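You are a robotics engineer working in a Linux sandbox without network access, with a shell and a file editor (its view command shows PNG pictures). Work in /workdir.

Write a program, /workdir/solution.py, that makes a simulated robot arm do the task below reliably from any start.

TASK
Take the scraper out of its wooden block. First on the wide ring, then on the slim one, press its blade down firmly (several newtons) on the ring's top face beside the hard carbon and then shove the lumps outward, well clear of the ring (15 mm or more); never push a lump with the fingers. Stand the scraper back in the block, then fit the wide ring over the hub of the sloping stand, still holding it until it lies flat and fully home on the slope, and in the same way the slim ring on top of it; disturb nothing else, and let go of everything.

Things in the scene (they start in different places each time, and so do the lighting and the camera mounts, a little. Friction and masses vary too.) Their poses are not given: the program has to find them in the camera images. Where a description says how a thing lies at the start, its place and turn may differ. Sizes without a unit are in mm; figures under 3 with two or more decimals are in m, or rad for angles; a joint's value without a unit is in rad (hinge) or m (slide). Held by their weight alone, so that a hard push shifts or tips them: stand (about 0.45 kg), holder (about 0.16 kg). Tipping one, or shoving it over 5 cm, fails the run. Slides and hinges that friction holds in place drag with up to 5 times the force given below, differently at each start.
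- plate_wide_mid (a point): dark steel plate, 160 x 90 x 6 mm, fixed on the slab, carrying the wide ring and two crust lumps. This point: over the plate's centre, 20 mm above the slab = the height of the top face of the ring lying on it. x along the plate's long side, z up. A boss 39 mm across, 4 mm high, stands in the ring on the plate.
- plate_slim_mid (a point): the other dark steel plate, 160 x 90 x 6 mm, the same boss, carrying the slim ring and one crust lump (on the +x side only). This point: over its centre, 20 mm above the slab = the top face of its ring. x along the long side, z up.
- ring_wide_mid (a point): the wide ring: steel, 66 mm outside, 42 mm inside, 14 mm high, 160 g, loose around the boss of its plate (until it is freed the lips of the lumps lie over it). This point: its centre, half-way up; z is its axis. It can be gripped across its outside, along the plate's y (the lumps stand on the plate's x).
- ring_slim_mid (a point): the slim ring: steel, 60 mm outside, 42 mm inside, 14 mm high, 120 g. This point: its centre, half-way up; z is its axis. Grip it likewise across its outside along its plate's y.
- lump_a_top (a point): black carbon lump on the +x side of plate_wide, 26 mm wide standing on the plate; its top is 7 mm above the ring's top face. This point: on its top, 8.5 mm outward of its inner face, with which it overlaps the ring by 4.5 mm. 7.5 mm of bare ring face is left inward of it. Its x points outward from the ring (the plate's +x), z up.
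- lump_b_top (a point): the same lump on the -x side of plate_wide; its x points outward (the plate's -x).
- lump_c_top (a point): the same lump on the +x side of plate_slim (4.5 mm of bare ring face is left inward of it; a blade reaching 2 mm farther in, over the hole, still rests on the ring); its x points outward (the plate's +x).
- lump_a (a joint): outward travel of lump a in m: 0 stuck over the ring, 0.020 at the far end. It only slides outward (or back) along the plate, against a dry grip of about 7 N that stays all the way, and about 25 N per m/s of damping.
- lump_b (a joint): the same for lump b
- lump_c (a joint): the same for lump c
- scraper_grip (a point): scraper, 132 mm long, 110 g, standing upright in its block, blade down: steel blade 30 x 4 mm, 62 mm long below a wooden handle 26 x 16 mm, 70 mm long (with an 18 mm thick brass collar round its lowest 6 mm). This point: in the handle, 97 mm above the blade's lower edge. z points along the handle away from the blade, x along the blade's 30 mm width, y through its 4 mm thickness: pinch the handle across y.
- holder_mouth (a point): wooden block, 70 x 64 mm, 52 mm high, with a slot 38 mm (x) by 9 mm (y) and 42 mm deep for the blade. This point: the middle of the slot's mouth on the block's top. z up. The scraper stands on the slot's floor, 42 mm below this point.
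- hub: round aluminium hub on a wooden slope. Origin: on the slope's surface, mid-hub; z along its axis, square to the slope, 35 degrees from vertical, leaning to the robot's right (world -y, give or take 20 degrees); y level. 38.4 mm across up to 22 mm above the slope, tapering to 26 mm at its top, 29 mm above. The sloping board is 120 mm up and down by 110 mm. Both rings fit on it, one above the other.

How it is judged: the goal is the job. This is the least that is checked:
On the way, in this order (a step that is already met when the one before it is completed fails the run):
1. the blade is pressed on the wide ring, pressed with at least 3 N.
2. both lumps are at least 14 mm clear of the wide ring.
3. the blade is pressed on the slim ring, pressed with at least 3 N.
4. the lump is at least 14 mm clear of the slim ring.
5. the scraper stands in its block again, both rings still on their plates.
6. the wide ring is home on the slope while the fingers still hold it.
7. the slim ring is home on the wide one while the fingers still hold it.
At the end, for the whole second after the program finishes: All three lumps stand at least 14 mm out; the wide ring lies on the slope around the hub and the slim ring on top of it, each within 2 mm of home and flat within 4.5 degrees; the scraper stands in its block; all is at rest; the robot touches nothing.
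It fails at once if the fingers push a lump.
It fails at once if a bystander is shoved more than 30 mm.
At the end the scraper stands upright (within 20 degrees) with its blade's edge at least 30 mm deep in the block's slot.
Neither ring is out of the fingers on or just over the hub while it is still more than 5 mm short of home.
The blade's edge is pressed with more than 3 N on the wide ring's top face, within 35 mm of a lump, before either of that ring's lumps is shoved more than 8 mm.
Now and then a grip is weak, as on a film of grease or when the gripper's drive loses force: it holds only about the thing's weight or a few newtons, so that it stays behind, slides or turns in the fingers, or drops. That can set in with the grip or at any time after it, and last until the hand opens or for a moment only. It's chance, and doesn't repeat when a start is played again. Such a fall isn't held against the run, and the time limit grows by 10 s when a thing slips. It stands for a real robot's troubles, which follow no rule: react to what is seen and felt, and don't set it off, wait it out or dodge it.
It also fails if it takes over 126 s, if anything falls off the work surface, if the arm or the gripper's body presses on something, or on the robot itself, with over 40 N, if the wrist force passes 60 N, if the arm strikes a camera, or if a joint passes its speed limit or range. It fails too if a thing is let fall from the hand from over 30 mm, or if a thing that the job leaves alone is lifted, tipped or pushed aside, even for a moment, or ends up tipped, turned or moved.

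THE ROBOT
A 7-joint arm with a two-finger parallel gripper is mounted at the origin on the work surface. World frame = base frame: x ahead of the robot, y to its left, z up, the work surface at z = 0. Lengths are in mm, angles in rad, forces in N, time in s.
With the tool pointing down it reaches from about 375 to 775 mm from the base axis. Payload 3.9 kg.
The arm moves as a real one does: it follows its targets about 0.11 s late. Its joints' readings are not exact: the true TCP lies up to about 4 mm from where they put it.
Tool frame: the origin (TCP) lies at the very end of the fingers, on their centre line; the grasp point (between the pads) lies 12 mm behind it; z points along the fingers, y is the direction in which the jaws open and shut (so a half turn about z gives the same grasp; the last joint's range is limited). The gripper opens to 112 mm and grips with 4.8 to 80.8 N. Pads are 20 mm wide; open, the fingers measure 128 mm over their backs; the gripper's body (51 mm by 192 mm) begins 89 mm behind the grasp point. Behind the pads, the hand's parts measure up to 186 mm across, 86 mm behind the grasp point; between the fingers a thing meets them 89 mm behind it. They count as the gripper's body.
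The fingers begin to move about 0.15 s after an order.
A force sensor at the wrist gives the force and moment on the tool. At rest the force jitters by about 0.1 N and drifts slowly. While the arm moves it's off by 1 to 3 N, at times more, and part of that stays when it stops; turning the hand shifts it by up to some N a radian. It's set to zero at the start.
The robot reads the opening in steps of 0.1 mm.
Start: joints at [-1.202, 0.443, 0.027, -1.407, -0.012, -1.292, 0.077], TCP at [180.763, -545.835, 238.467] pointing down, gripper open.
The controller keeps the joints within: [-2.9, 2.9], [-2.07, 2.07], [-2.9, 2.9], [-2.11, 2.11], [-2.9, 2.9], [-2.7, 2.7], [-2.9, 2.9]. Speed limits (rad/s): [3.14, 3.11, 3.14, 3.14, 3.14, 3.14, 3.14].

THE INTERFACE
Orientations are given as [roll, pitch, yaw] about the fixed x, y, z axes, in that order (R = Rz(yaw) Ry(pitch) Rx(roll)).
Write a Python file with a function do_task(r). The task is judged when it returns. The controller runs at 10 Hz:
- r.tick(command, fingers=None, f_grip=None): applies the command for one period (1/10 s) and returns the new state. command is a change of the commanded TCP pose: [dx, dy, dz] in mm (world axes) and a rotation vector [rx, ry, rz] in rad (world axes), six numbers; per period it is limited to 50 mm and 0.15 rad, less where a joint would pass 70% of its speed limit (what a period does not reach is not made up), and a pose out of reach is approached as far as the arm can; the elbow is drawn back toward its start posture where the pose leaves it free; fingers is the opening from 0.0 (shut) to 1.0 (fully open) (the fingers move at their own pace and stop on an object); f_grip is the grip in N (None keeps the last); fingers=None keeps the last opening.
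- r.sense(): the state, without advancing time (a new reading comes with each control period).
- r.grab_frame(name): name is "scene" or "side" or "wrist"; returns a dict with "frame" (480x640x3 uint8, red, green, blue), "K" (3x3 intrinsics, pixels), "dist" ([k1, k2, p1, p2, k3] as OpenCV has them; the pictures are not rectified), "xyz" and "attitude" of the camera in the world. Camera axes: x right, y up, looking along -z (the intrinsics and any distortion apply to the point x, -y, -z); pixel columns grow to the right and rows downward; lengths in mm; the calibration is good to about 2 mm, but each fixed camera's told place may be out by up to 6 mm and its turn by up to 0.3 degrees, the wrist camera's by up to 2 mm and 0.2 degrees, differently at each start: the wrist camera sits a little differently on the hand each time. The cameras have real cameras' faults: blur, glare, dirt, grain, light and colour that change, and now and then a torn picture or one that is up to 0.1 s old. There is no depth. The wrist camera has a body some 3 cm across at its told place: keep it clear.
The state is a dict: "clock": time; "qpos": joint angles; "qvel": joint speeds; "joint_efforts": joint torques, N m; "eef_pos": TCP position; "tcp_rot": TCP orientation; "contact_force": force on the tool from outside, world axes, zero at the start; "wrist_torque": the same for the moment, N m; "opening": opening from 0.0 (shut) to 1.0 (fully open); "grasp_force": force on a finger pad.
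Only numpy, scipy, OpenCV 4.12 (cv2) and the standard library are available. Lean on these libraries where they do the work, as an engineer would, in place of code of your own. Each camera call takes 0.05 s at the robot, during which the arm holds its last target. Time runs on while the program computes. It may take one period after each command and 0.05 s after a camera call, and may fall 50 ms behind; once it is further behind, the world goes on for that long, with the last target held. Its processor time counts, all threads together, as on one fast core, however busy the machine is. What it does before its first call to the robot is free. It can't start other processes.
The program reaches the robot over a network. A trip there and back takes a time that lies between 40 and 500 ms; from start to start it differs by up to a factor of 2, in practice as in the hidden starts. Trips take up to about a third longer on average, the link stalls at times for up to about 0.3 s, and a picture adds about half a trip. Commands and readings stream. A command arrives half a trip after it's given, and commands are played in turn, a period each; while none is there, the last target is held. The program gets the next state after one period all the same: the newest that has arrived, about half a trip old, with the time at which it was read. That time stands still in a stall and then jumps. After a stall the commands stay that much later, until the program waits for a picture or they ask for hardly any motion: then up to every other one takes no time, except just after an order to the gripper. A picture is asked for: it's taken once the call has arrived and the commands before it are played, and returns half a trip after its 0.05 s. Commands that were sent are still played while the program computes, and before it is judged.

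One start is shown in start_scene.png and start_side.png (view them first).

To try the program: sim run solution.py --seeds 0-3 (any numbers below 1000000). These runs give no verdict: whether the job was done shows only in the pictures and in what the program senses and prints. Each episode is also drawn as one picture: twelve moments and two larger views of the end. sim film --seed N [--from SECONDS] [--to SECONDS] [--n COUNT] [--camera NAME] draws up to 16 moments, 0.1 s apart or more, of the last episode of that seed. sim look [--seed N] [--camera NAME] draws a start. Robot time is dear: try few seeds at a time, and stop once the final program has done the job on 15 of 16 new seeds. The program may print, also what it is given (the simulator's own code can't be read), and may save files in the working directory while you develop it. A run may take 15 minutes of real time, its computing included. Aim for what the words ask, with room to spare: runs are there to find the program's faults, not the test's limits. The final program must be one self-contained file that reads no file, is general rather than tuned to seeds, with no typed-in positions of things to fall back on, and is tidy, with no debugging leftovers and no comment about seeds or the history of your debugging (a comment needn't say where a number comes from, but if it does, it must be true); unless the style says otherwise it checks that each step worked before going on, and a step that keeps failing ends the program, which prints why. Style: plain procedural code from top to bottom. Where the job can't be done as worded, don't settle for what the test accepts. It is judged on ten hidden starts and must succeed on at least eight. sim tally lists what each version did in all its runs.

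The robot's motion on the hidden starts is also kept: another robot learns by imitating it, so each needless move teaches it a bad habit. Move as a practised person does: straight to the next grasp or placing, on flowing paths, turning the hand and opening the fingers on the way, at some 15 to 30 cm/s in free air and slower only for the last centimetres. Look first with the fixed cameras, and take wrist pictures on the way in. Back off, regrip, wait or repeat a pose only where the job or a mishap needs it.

View /workdir/start_scene.png

View /workdir/start_side.png

```bash
cd /workdir; ls -la; sim --help; sim run --help; sim look --help; sim film --help; nproc; python3 -c "import cv2,scipy,numpy;print(cv2.__version__,scipy.__version__,numpy.__version__)"; pip list 2>/dev/null
```

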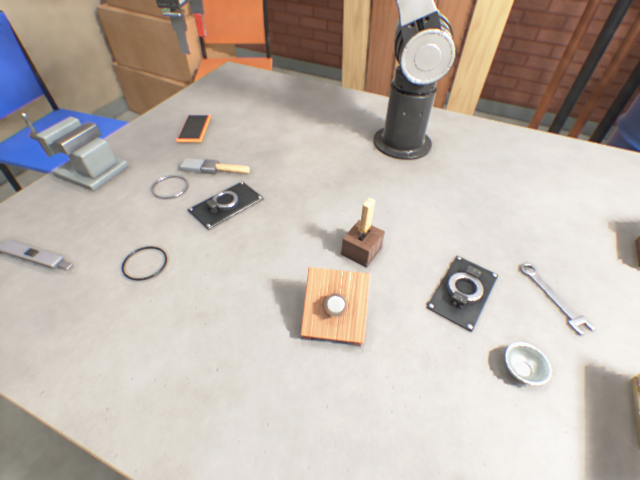

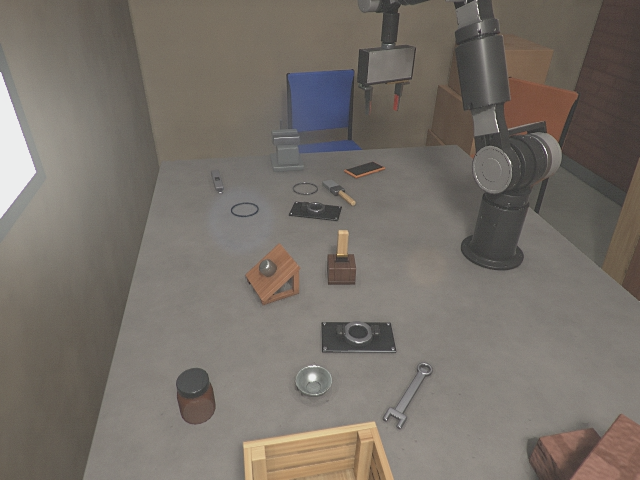

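```text
total 740
drwxr-xr-x  3 agent agent   4096 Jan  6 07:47 .
drwxr-xr-x 23 root  root    4096 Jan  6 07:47 ..
drwxr-xr-x  2 agent agent   4096 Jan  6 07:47 pics
-rw-r--r--  1 agent agent 343624 Jan  1  1970 start_scene.png
-rw-r--r--  1 agent agent 399090 Jan  1  1970 start_side.png
usage: sim [-h] {run,look,film,tally} ...

positional arguments:
  {run,look,film,tally}

options:
  -h, --help            show this help message and exit
usage: sim run [-h] [--seeds SEEDS] [--film] program

positional arguments:
  program

options:
  -h, --help     show this help message and exit
  --seeds SEEDS
  --film
usage: sim look [-h] [--seed SEED] [--camera CAMERA]

options:
  -h, --help       show this help message and exit
  --seed SEED
  --camera CAMERA
usage: sim film [-h] [--seed SEED] [--from START] [--to STOP] [--n N]
                [--camera CAMERA]

options:
  -h, --help       show this help message and exit
  --seed SEED
  --from START
  --to STOP
  --n N
  --camera CAMERA
4
4.12.0 1.16.1 2.3.5
```

```bash
cd /workdir; for s in 0 1 2 3 4 5; do sim look --seed $s; done; sim look --seed 0 --camera wrist; ls pics; sim tally
```

```text
picture: /workdir/pics/look_1.png
picture: /workdir/pics/look_2.png
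picture: /workdir/pics/look_3.png
picture: /workdir/pics/look_4.png
picture: /workdir/pics/look_5.png
picture: /workdir/pics/look_6.png
picture: /workdir/pics/look_7.png
look_1.png
look_2.png
look_3.png
look_4.png
look_5.png
look_6.png
look_7.png
no runs yet
```

```bash
cd /workdir; python3 -c "
import cv2,numpy as np
ims=[cv2.imread(f'pics/look_{i}.png') for i in range(1,8)]
print([i.shape for i in ims])
cv2.imwrite('m.png',np.vstack([np.hstack(ims[0:3]),np.hstack(ims[3:6])]))
"
```

View /workdir/m.png

View /workdir/pics/look_7.png

```text
[(480, 640, 3), (480, 640, 3), (480, 640, 3), (480, 640, 3), (480, 640, 3), (480, 640, 3), (480, 640, 3)]
```

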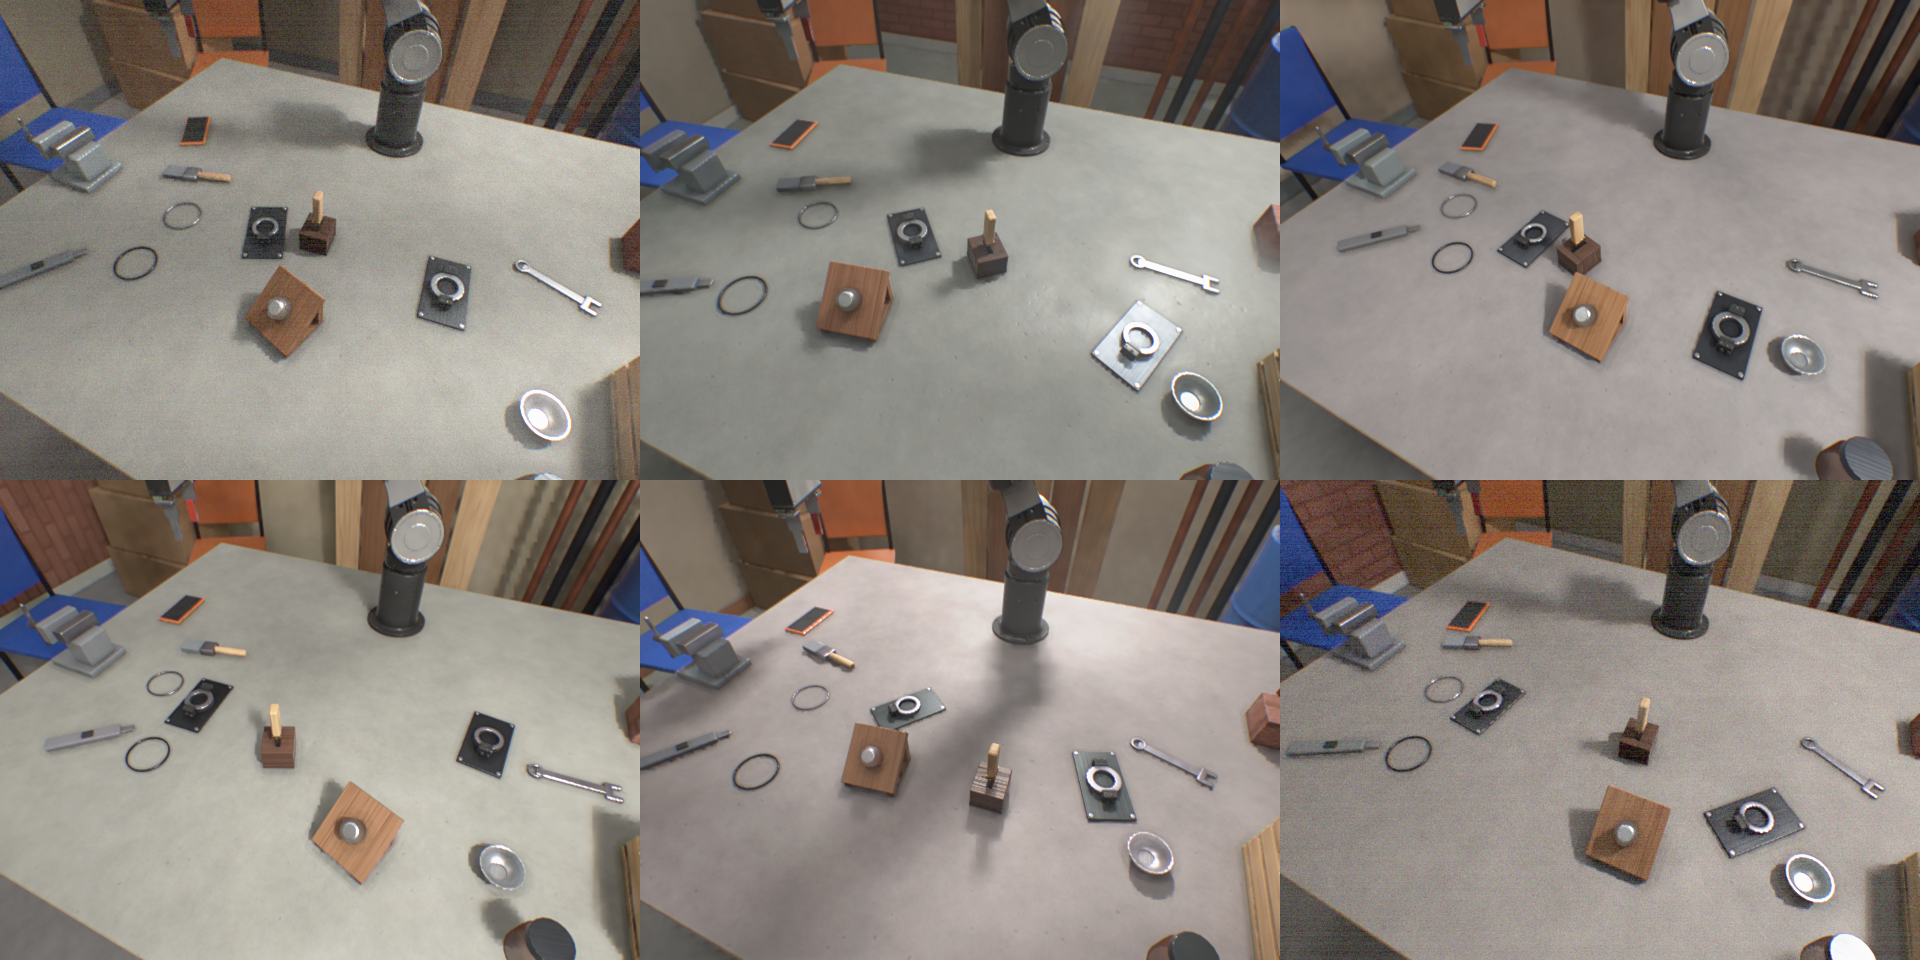

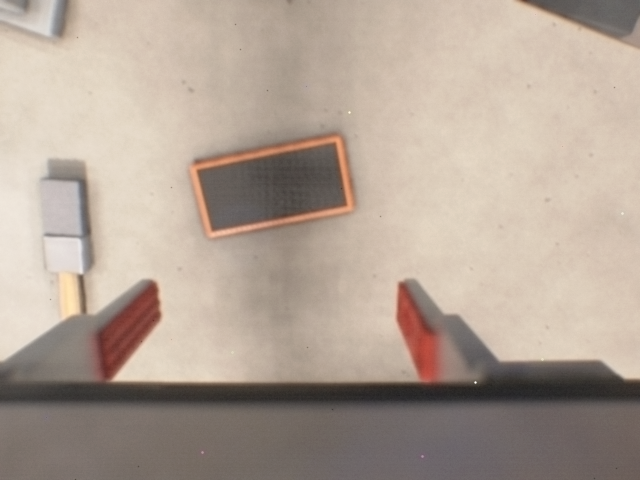

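```bash
cd /workdir; mkdir -p data; cat > probe0.py <<'E'
import numpy as np, pickle, time, os
def do_task(r):
    s=r.sense(); print(s)
    out={}
    for n in ("scene","side","wrist"):
        f=r.grab_frame(n); out[n]=f
        print(n,{k:v for k,v in f.items() if k!='frame'}, r.sense()['clock'])
    out['s']=s
    pickle.dump(out,open('data/p0_%d.pkl'%len(os.listdir('data')),'wb'))
    for i in range(25):
        s=r.tick([10 if i<10 else 0,10 if i<10 else 0,0,0,0,0.05 if i<10 else 0],0.5 if i>3 else None)
        print(i,round(s['clock'],3),np.round(s['eef_pos'],2),np.round(s['tcp_rot'],3),np.round(s['contact_force'],2),round(s['opening'],3))
    f=r.grab_frame('wrist');print({k:v for k,v in f.items() if k!='frame'},r.sense())
E
time sim run probe0.py --seeds 0; ls data pics
```

```text
seed 0: ran (5.86 s)
  peaks (forces smoothed over 0.04 s; joint_speed as a share of its limit): {'wrist_N': 1.54, 'joint_speed': 0.07}
  printed:
    {'clock': 0.0, 'qpos': array([-1.20212334,  0.44350961,  0.02752781, -1.40801322, -0.01210035,
           -1.29166401,  0.07704406]), 'qvel': array([-0.00072847, -0.00035685, -0.00093637,  0.00023434,  0.00027531,
            0.00027723, -0.00030391]), 'joint_efforts': array([-1.79526845e-02, -4.09378992e+01, -1.47496371e+00,  1.78531462e+01,
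           -7.21313315e-01,  1.59453626e-02,  1.56463351e-02]), 'eef_pos': array([ 180.70995312, -545.46640418,  237.84209389]), 'tcp_rot': array([-3.14151896e+00,  1.43717215e-03, -1.25095087e+00]), 'contact_force': array([0., 0., 0.]), 'wrist_torque': array([-0.00343315, -0.00222069, -0.005164  ]), 'grasp_force': 0.0, 'opening': 1.0005173951828725}
    scene {'K': array([[367.68,   0.  , 319.5 ],
           [  0.  , 367.68, 239.5 ],
           [  0.  ,   0.  ,   1.  ]]), 'dist': array([0., 0., 0., 0., 0.]), 'xyz': array([948.87281448, 192.11463182, 637.55243966]), 'attitude': array([ 0.71710276, -0.00741368,  2.00260757])} 0.3667
    side {'K': array([[455.2,   0. , 319.5],
           [  0. , 455.2, 239.5],
           [  0. ,   0. ,   1. ]]), 'dist': array([-0.,  0.,  0.,  0.,  0.]), 'xyz': array([698.91097474, 934.6570064 , 697.02067098]), 'attitude': array([ 1.01160629, -0.01780521,  2.97196504])} 0.875
    wrist {'K': array([[434.16      ,   0.        , 319.5       ],
           [  0.        , 435.42666667, 239.5       ],
           [  0.        ,   0.        ,   1.        ]]), 'dist': array([-0.08095,  0.06   ,  0.     ,  0.     ,  0.     ]), 'xyz': array([ 187.14901074, -624.69966121,  430.02611783]), 'attitude': array([-2.51687080e-01, -4.25523892e-04, -2.82210130e+00])} 1.3833
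    0 1.475 [ 180.83 -545.83  238.13] [-3.141e+00  1.000e-03 -1.251e+00] [-0.03 -0.01 -0.1 ] 1.001
    1 1.575 [ 180.86 -545.83  238.13] [-3.141e+00  1.000e-03 -1.251e+00] [ 0.08  0.06 -0.04] 1.001
    2 1.692 [ 180.86 -545.84  238.16] [-3.141e+00  1.000e-03 -1.251e+00] [ 0.04  0.02 -0.14] 1.001
    3 1.767 [ 180.85 -545.8   238.15] [-3.141e+00  1.000e-03 -1.251e+00] [ 0.08 -0.01 -1.01] 1.001
    4 1.892 [ 186.98 -539.31  239.24] [-3.141e+00 -1.000e-03 -1.214e+00] [-0.17 -0.32  0.19] 1.001
    5 1.992 [ 197.89 -528.72  239.22] [-3.140e+00 -1.000e-03 -1.163e+00] [-0.57  0.51  0.  ] 1.001
    6 2.075 [ 207.28 -519.74  239.27] [-3.14e+00 -1.00e-03 -1.12e+00] [-0.95  0.28 -0.29] 1.001
    7 2.192 [ 218.68 -508.31  239.17] [-3.141e+00 -1.000e-03 -1.063e+00] [-2.2  0.2 -0.2] 1.001
    8 2.292 [ 228.76 -498.12  238.89] [-3.141e+00 -1.000e-03 -1.012e+00] [-1.48  0.67  0.26] 0.992
    9 2.383 [ 238.   -488.87  238.74] [-3.141 -0.    -0.966] [-2.94 -0.41 -0.68] 0.914
    10 2.483 [ 247.99 -478.79  238.64] [-3.141 -0.    -0.916] [-3.19 -0.16 -0.3 ] 0.807
    11 2.575 [ 257.09 -469.64  238.6 ] [-3.141 -0.    -0.87 ] [-3.58 -0.16  0.26] 0.704
    12 2.7 [ 269.55 -457.14  238.56] [-3.142 -0.    -0.808] [-3.81  0.5  -0.77] 0.565
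    13 2.8 [ 279.03 -447.77  238.63] [-3.141 -0.    -0.763] [-2.31  0.97 -0.96] 0.508
    14 2.892 [ 282.49 -444.97  238.91] [-3.141e+00 -1.000e-03 -7.480e-01] [-3.55 -0.53  0.24] 0.501
    15 2.983 [ 283.27 -444.48  238.94] [-3.142e+00 -1.000e-03 -7.440e-01] [-3.6  -0.18  0.09] 0.5
    16 3.092 [ 281.17 -445.17  239.05] [ 3.139 -0.    -0.746] [-3.82  0.32  0.01] 0.5
    17 3.192 [ 279.56 -445.64  239.2 ] [ 3.138  0.    -0.748] [-4.16 -0.71 -0.04] 0.5
    18 3.292 [ 279.47 -445.09  239.2 ] [ 3.139  0.    -0.749] [-3.95 -0.25 -0.13] 0.5
    19 3.392 [ 279.76 -445.11  239.68] [ 3.14e+00 -1.00e-03 -7.50e-01] [-4.14 -0.3   0.01] 0.5
    20 3.5 [ 280.26 -445.57  239.76] [ 3.14e+00 -2.00e-03 -7.50e-01] [-4.03 -0.06 -0.12] 0.5
    21 3.583 [ 280.49 -445.67  239.24] [ 3.141e+00 -1.000e-03 -7.510e-01] [-4.16 -0.22 -0.11] 0.5
    22 3.667 [ 280.6  -445.78  238.84] [ 3.141e+00 -1.000e-03 -7.510e-01] [-4.16 -0.22 -0.29] 0.5
    23 3.792 [ 280.73 -445.85  238.55] [ 3.141 -0.    -0.751] [-4.11 -0.21 -0.15] 0.5
    24 3.892 [ 280.79 -445.94  238.47] [ 3.141 -0.    -0.751] [-4.13 -0.15 -0.27] 0.5
    {'K': array([[434.16      ,   0.        , 319.5       ],
           [  0.        , 435.42666667, 239.5       ],
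           [  0.        ,   0.        ,   1.        ]]), 'dist': array([-0.08095,  0.06   ,  0.     ,  0.     ,  0.     ]), 'xyz': array([ 324.10219436, -512.01363503,  430.44309554]), 'attitude': array([-2.50566436e-01, -6.61139922e-04, -2.32211933e+00])} {'clock': 4.4083, 'qpos': array([-0.98137281,  0.3375588 ,  0.06197568, -1.56219902, -0.02169599,
           -1.24198839, -0.16489187]), 'qvel': array([ 9.65287096e-04,  9.03678488e-05,  1.32627169e-04,  6.27218745e-04,
            1.67117257e-03,  2.09970444e-04, -1.04426759e-03]), 'joint_efforts': array([  9.47762658, -12.62989447,  -6.69733595,  18.77311023,
             1.21972581,   0.16926076,  -0.4978666 ]), 'eef_pos': array([ 280.90570969, -445.99228422,  238.40885037]), 'tcp_rot': array([ 3.14148446e+00, -5.07315885e-04, -7.50998251e-01]), 'contact_force': array([-4.10598218, -0.02584007, -0.1094229 ]), 'wrist_torque': array([-0.01775876,  0.14215114,  0.02425281]), 'grasp_force': 0.0, 'opening': 0.4996610169491525}
seed 0 drawn, picture: /workdir/pics/film_1_0.png
1 run
data:
p0_0.pkl

pics:
film_1_0.png
look_1.png
look_2.png
look_3.png
look_4.png
look_5.png
look_6.png
look_7.png

real	0m7.817s
user	0m0.023s
sys	0m0.007s
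```

```bash
cd /workdir; mkdir -p looks; for s in $(seq 0 39); do for c in scene side; do p=$(sim look --seed $s --camera $c | awk '{print $2}'); mv $p looks/${c}_$s.png; done; done; python3 -c "
import cv2,numpy as np
ims=[cv2.imread(f'looks/side_{i}.png')[150:450,150:500] for i in range(20)]
cv2.imwrite('m.png',np.vstack([np.hstack(ims[i:i+5]) for i in range(0,20,5)]))
ims=[cv2.imread(f'looks/scene_{i}.png')[150:430,140:580] for i in range(6,26)]
cv2.imwrite('m2.png',np.vstack([np.hstack(ims[i:i+4]) for i in range(0,20,4)]))
"; sim tally
```

View /workdir/m.png

View /workdir/m2.png

View /workdir/pics/film_1_0.png

```text
version 1, probe0.py: 1 runs, on seeds 0; peak wrist force 2 N, highest fall 0 mm, largest shift of a thing to be left alone 0 mm
The program as it stands hasn't run.
```

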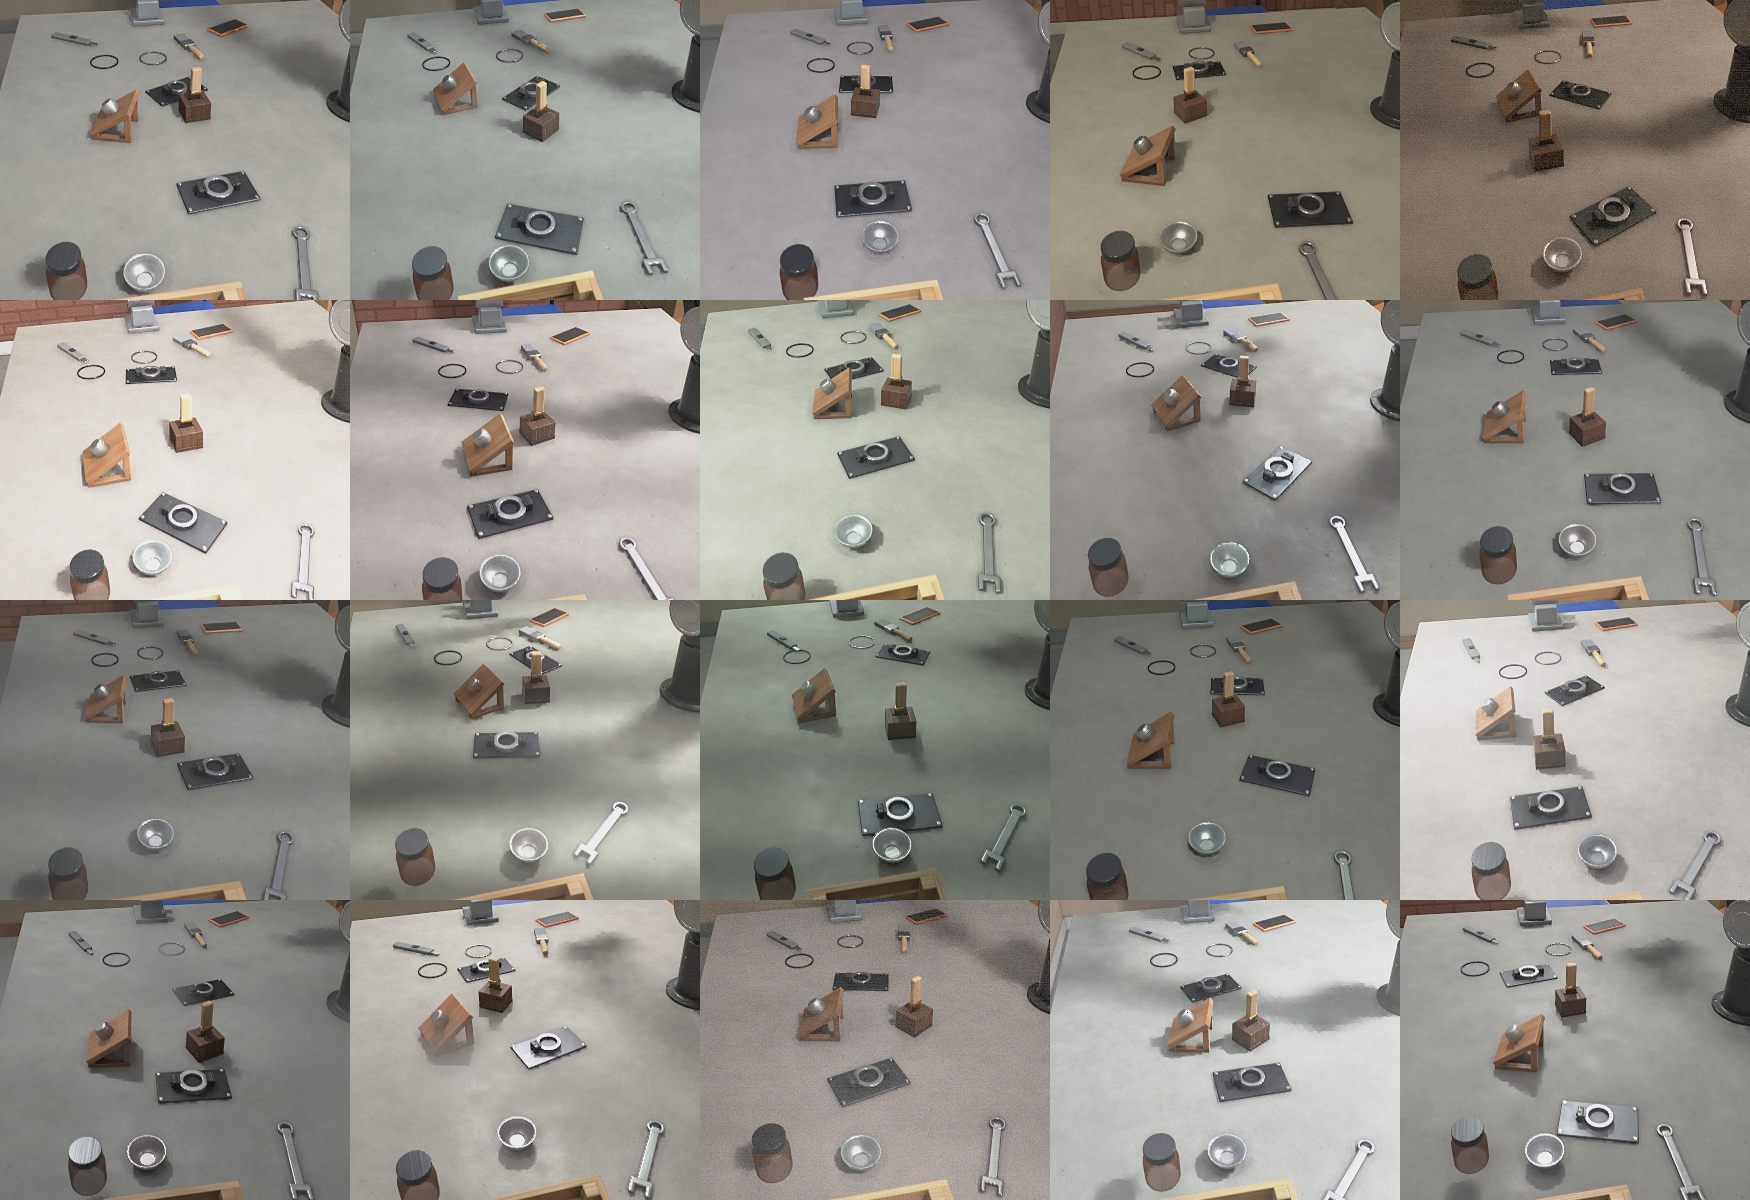

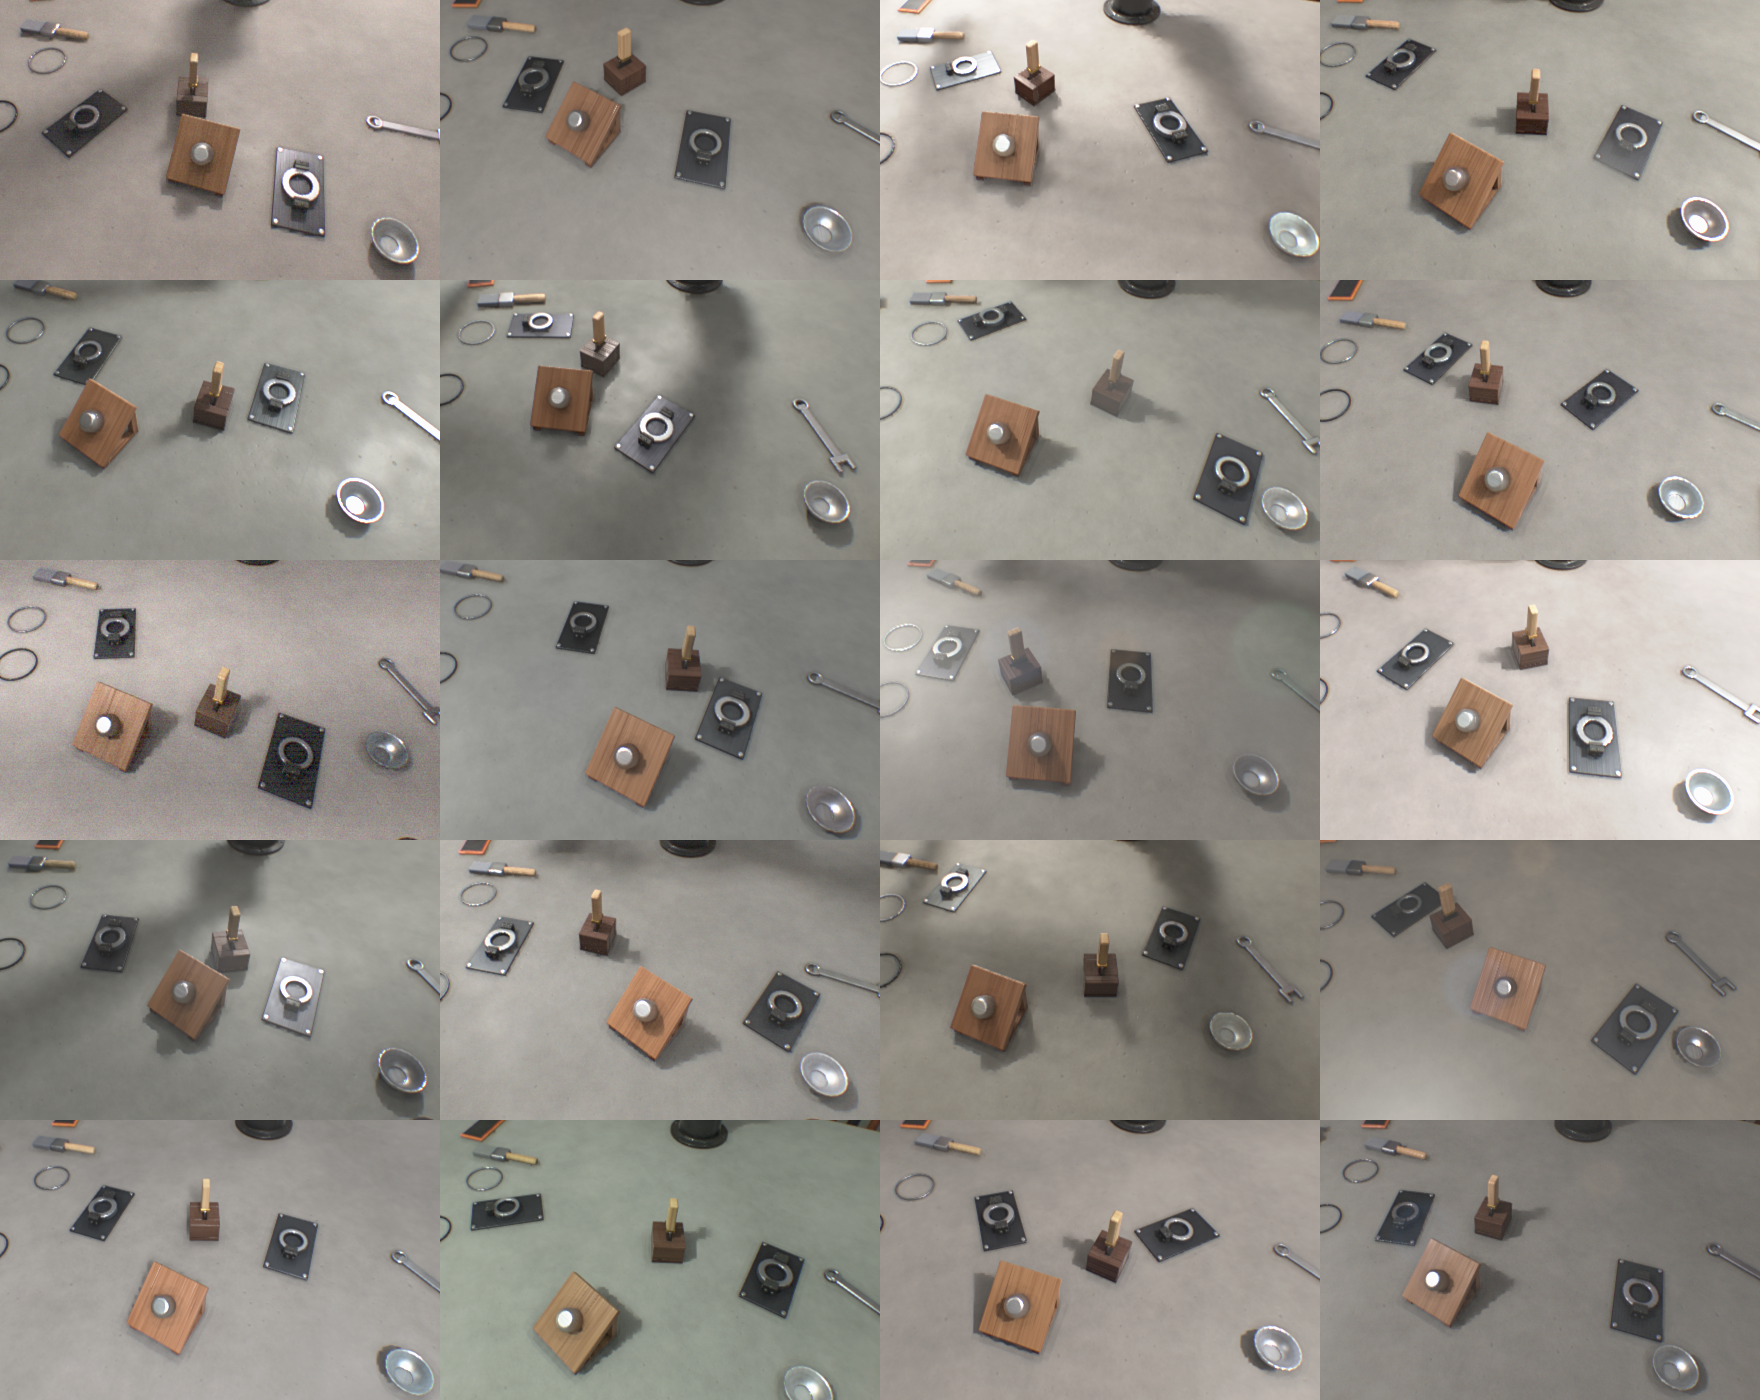

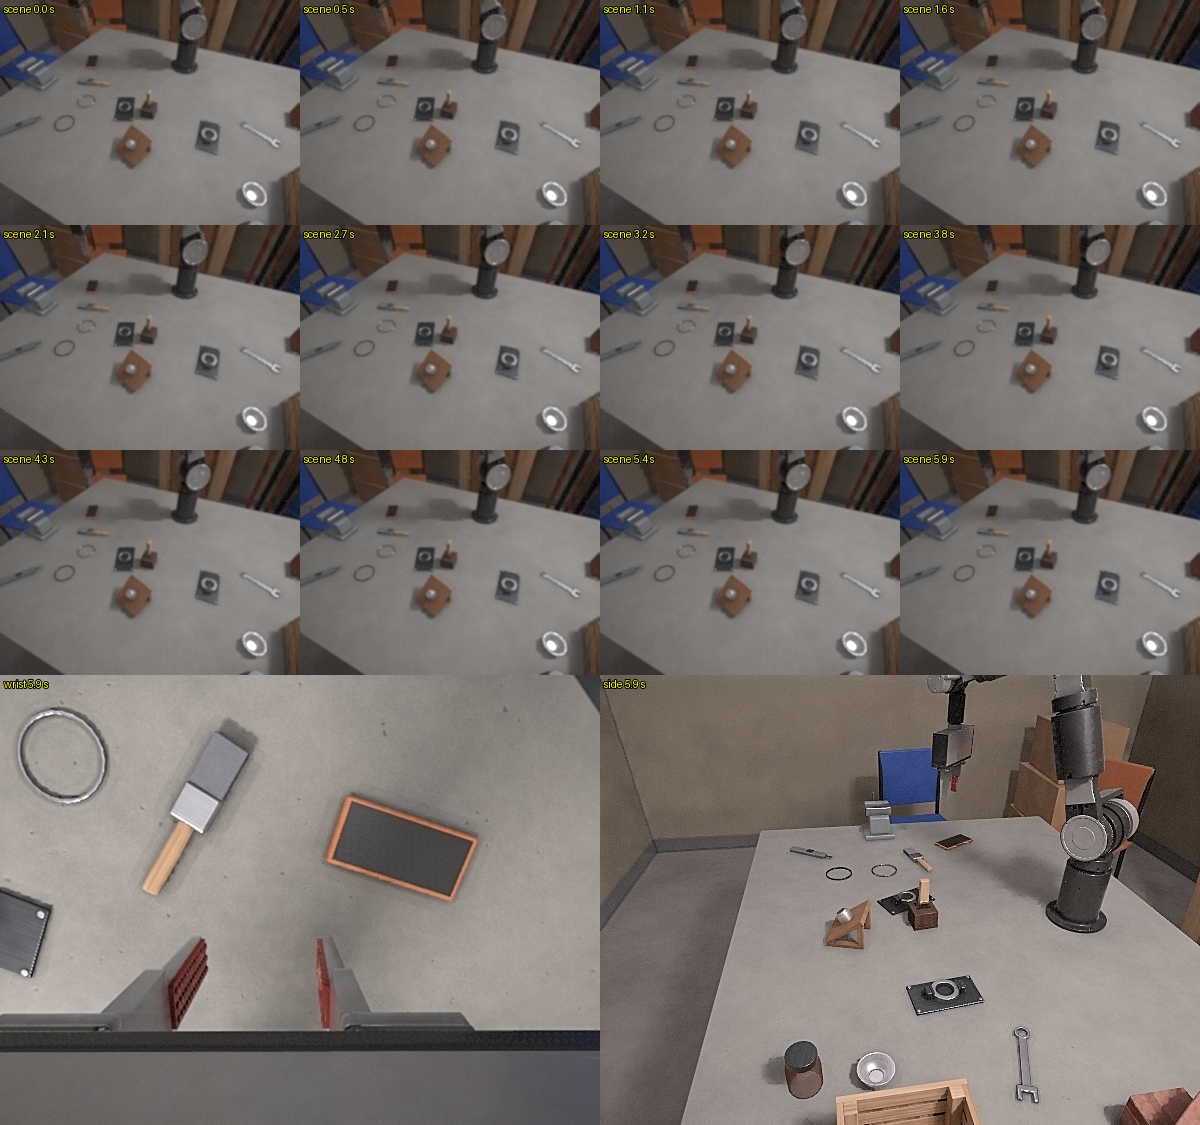

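```bash
cd /workdir; cat > geo.py <<'E'
import numpy as np, cv2, pickle
from scipy.spatial.transform import Rotation as Rot
def rpy(a): return Rot.from_euler('xyz',a).as_matrix()
def camR(f): return rpy(f['attitude'])@np.diag([1,-1,-1.])
def proj(f,P):
    P=np.asarray(P,float); q=(P-f['xyz'])@camR(f); x=q[...,:2]/q[...,2:]
    r2=(x*x).sum(-1,keepdims=True); d=f['dist']
    x=x*(1+d[0]*r2+d[1]*r2*r2)
    return x*[f['K'][0,0],f['K'][1,1]]+f['K'][:2,2]
def ray(f,uv):
    x=cv2.undistortPoints(np.array(uv,float).reshape(-1,1,2),f['K'],f['dist']).reshape(-1,2)
    return np.c_[x,np.ones(len(x))]@camR(f).T
def hit(f,uv,z):
    d=ray(f,uv); return f['xyz']+d*((z-f['xyz'][2])/d[:,2:])
def tri(obs):
    A=np.zeros((3,3));b=np.zeros(3)
    for f,uv in obs:
        d=ray(f,uv)[0];d/=np.linalg.norm(d);M=np.eye(3)-np.outer(d,d);A+=M;b+=M@f['xyz']
    return np.linalg.solve(A,b)
E
python3 -c "
from geo import *
d=pickle.load(open('data/p0_0.pkl','rb'))
a=d['scene']['frame'][180:380,220:500,::-1]; b=d['side']['frame'][190:390,200:480,::-1]
cv2.imwrite('m.png',cv2.resize(np.hstack([a,b]),None,fx=3.3,fy=3.3,interpolation=cv2.INTER_CUBIC))
f=d['scene']
print(hit(f,[[265,227],[447,287]],20),hit(f,[[319,194]],142),tri([(f,[279,309]),(d['side'],[258,254])]))
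print(hit(f,[[251,207],[287,207],[283,257],[243,258],[431,257],[471,265],[466,329],[418,318]],6))
"
```

View /workdir/m.png

```text
[[ 476.39237469 -158.18003188   20.        ]
 [ 464.17220878  255.84592718   20.        ]] [[445.41292313 -36.94559722 142.        ]] [678.16440825  -6.09001214  71.68581813]
[[ 421.89465093 -231.44979754    6.        ]
 [ 384.17696233 -151.23365649    6.        ]
 [ 526.72617737  -85.12272691    6.        ]
 [ 566.07841176 -162.66900109    6.        ]
 [ 389.19356141  208.78281615    6.        ]
 [ 374.34296193  292.38939922    6.        ]
 [ 532.90160951  309.8291656     6.        ]
 [ 548.41009521  221.57821783    6.        ]]
```

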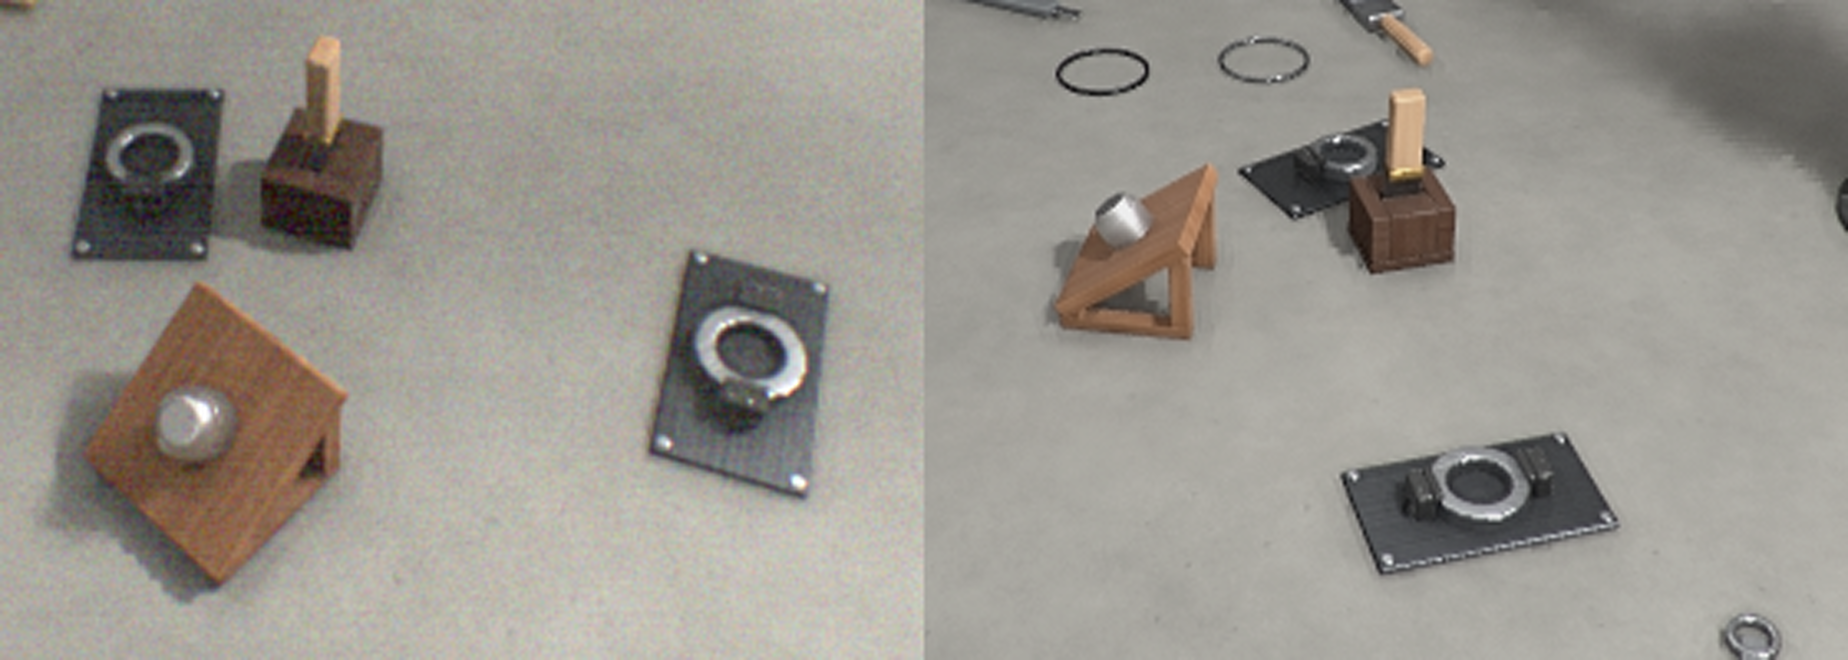

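```bash
cd /workdir; python3 -c "
from geo import *
d=pickle.load(open('data/p0_0.pkl','rb'))
f=d['scene'];g=d['side']
A=tri([(f,[280.3,265.5]),(g,[287.3,239.7])]);B=tri([(f,[324.5,300.3]),(g,[277.3,265.2])]);C=tri([(f,[286.4,356.7]),(g,[239.7,281.7])])
print(A,B,C,np.linalg.norm(A-B),np.linalg.norm(C-B),np.degrees(np.arctan2(*(C-B)[1::-1])),(A+C)/2)
"
```

```text
[601.2688162  -44.70144208  82.95301236] [635.75197061  61.7925288   82.24026004] [728.70168921  32.10118172  19.2940211 ] 111.93999190943842 116.1182814028667 -17.7152757999209 [664.98525271  -6.30013018  51.12351673]
```

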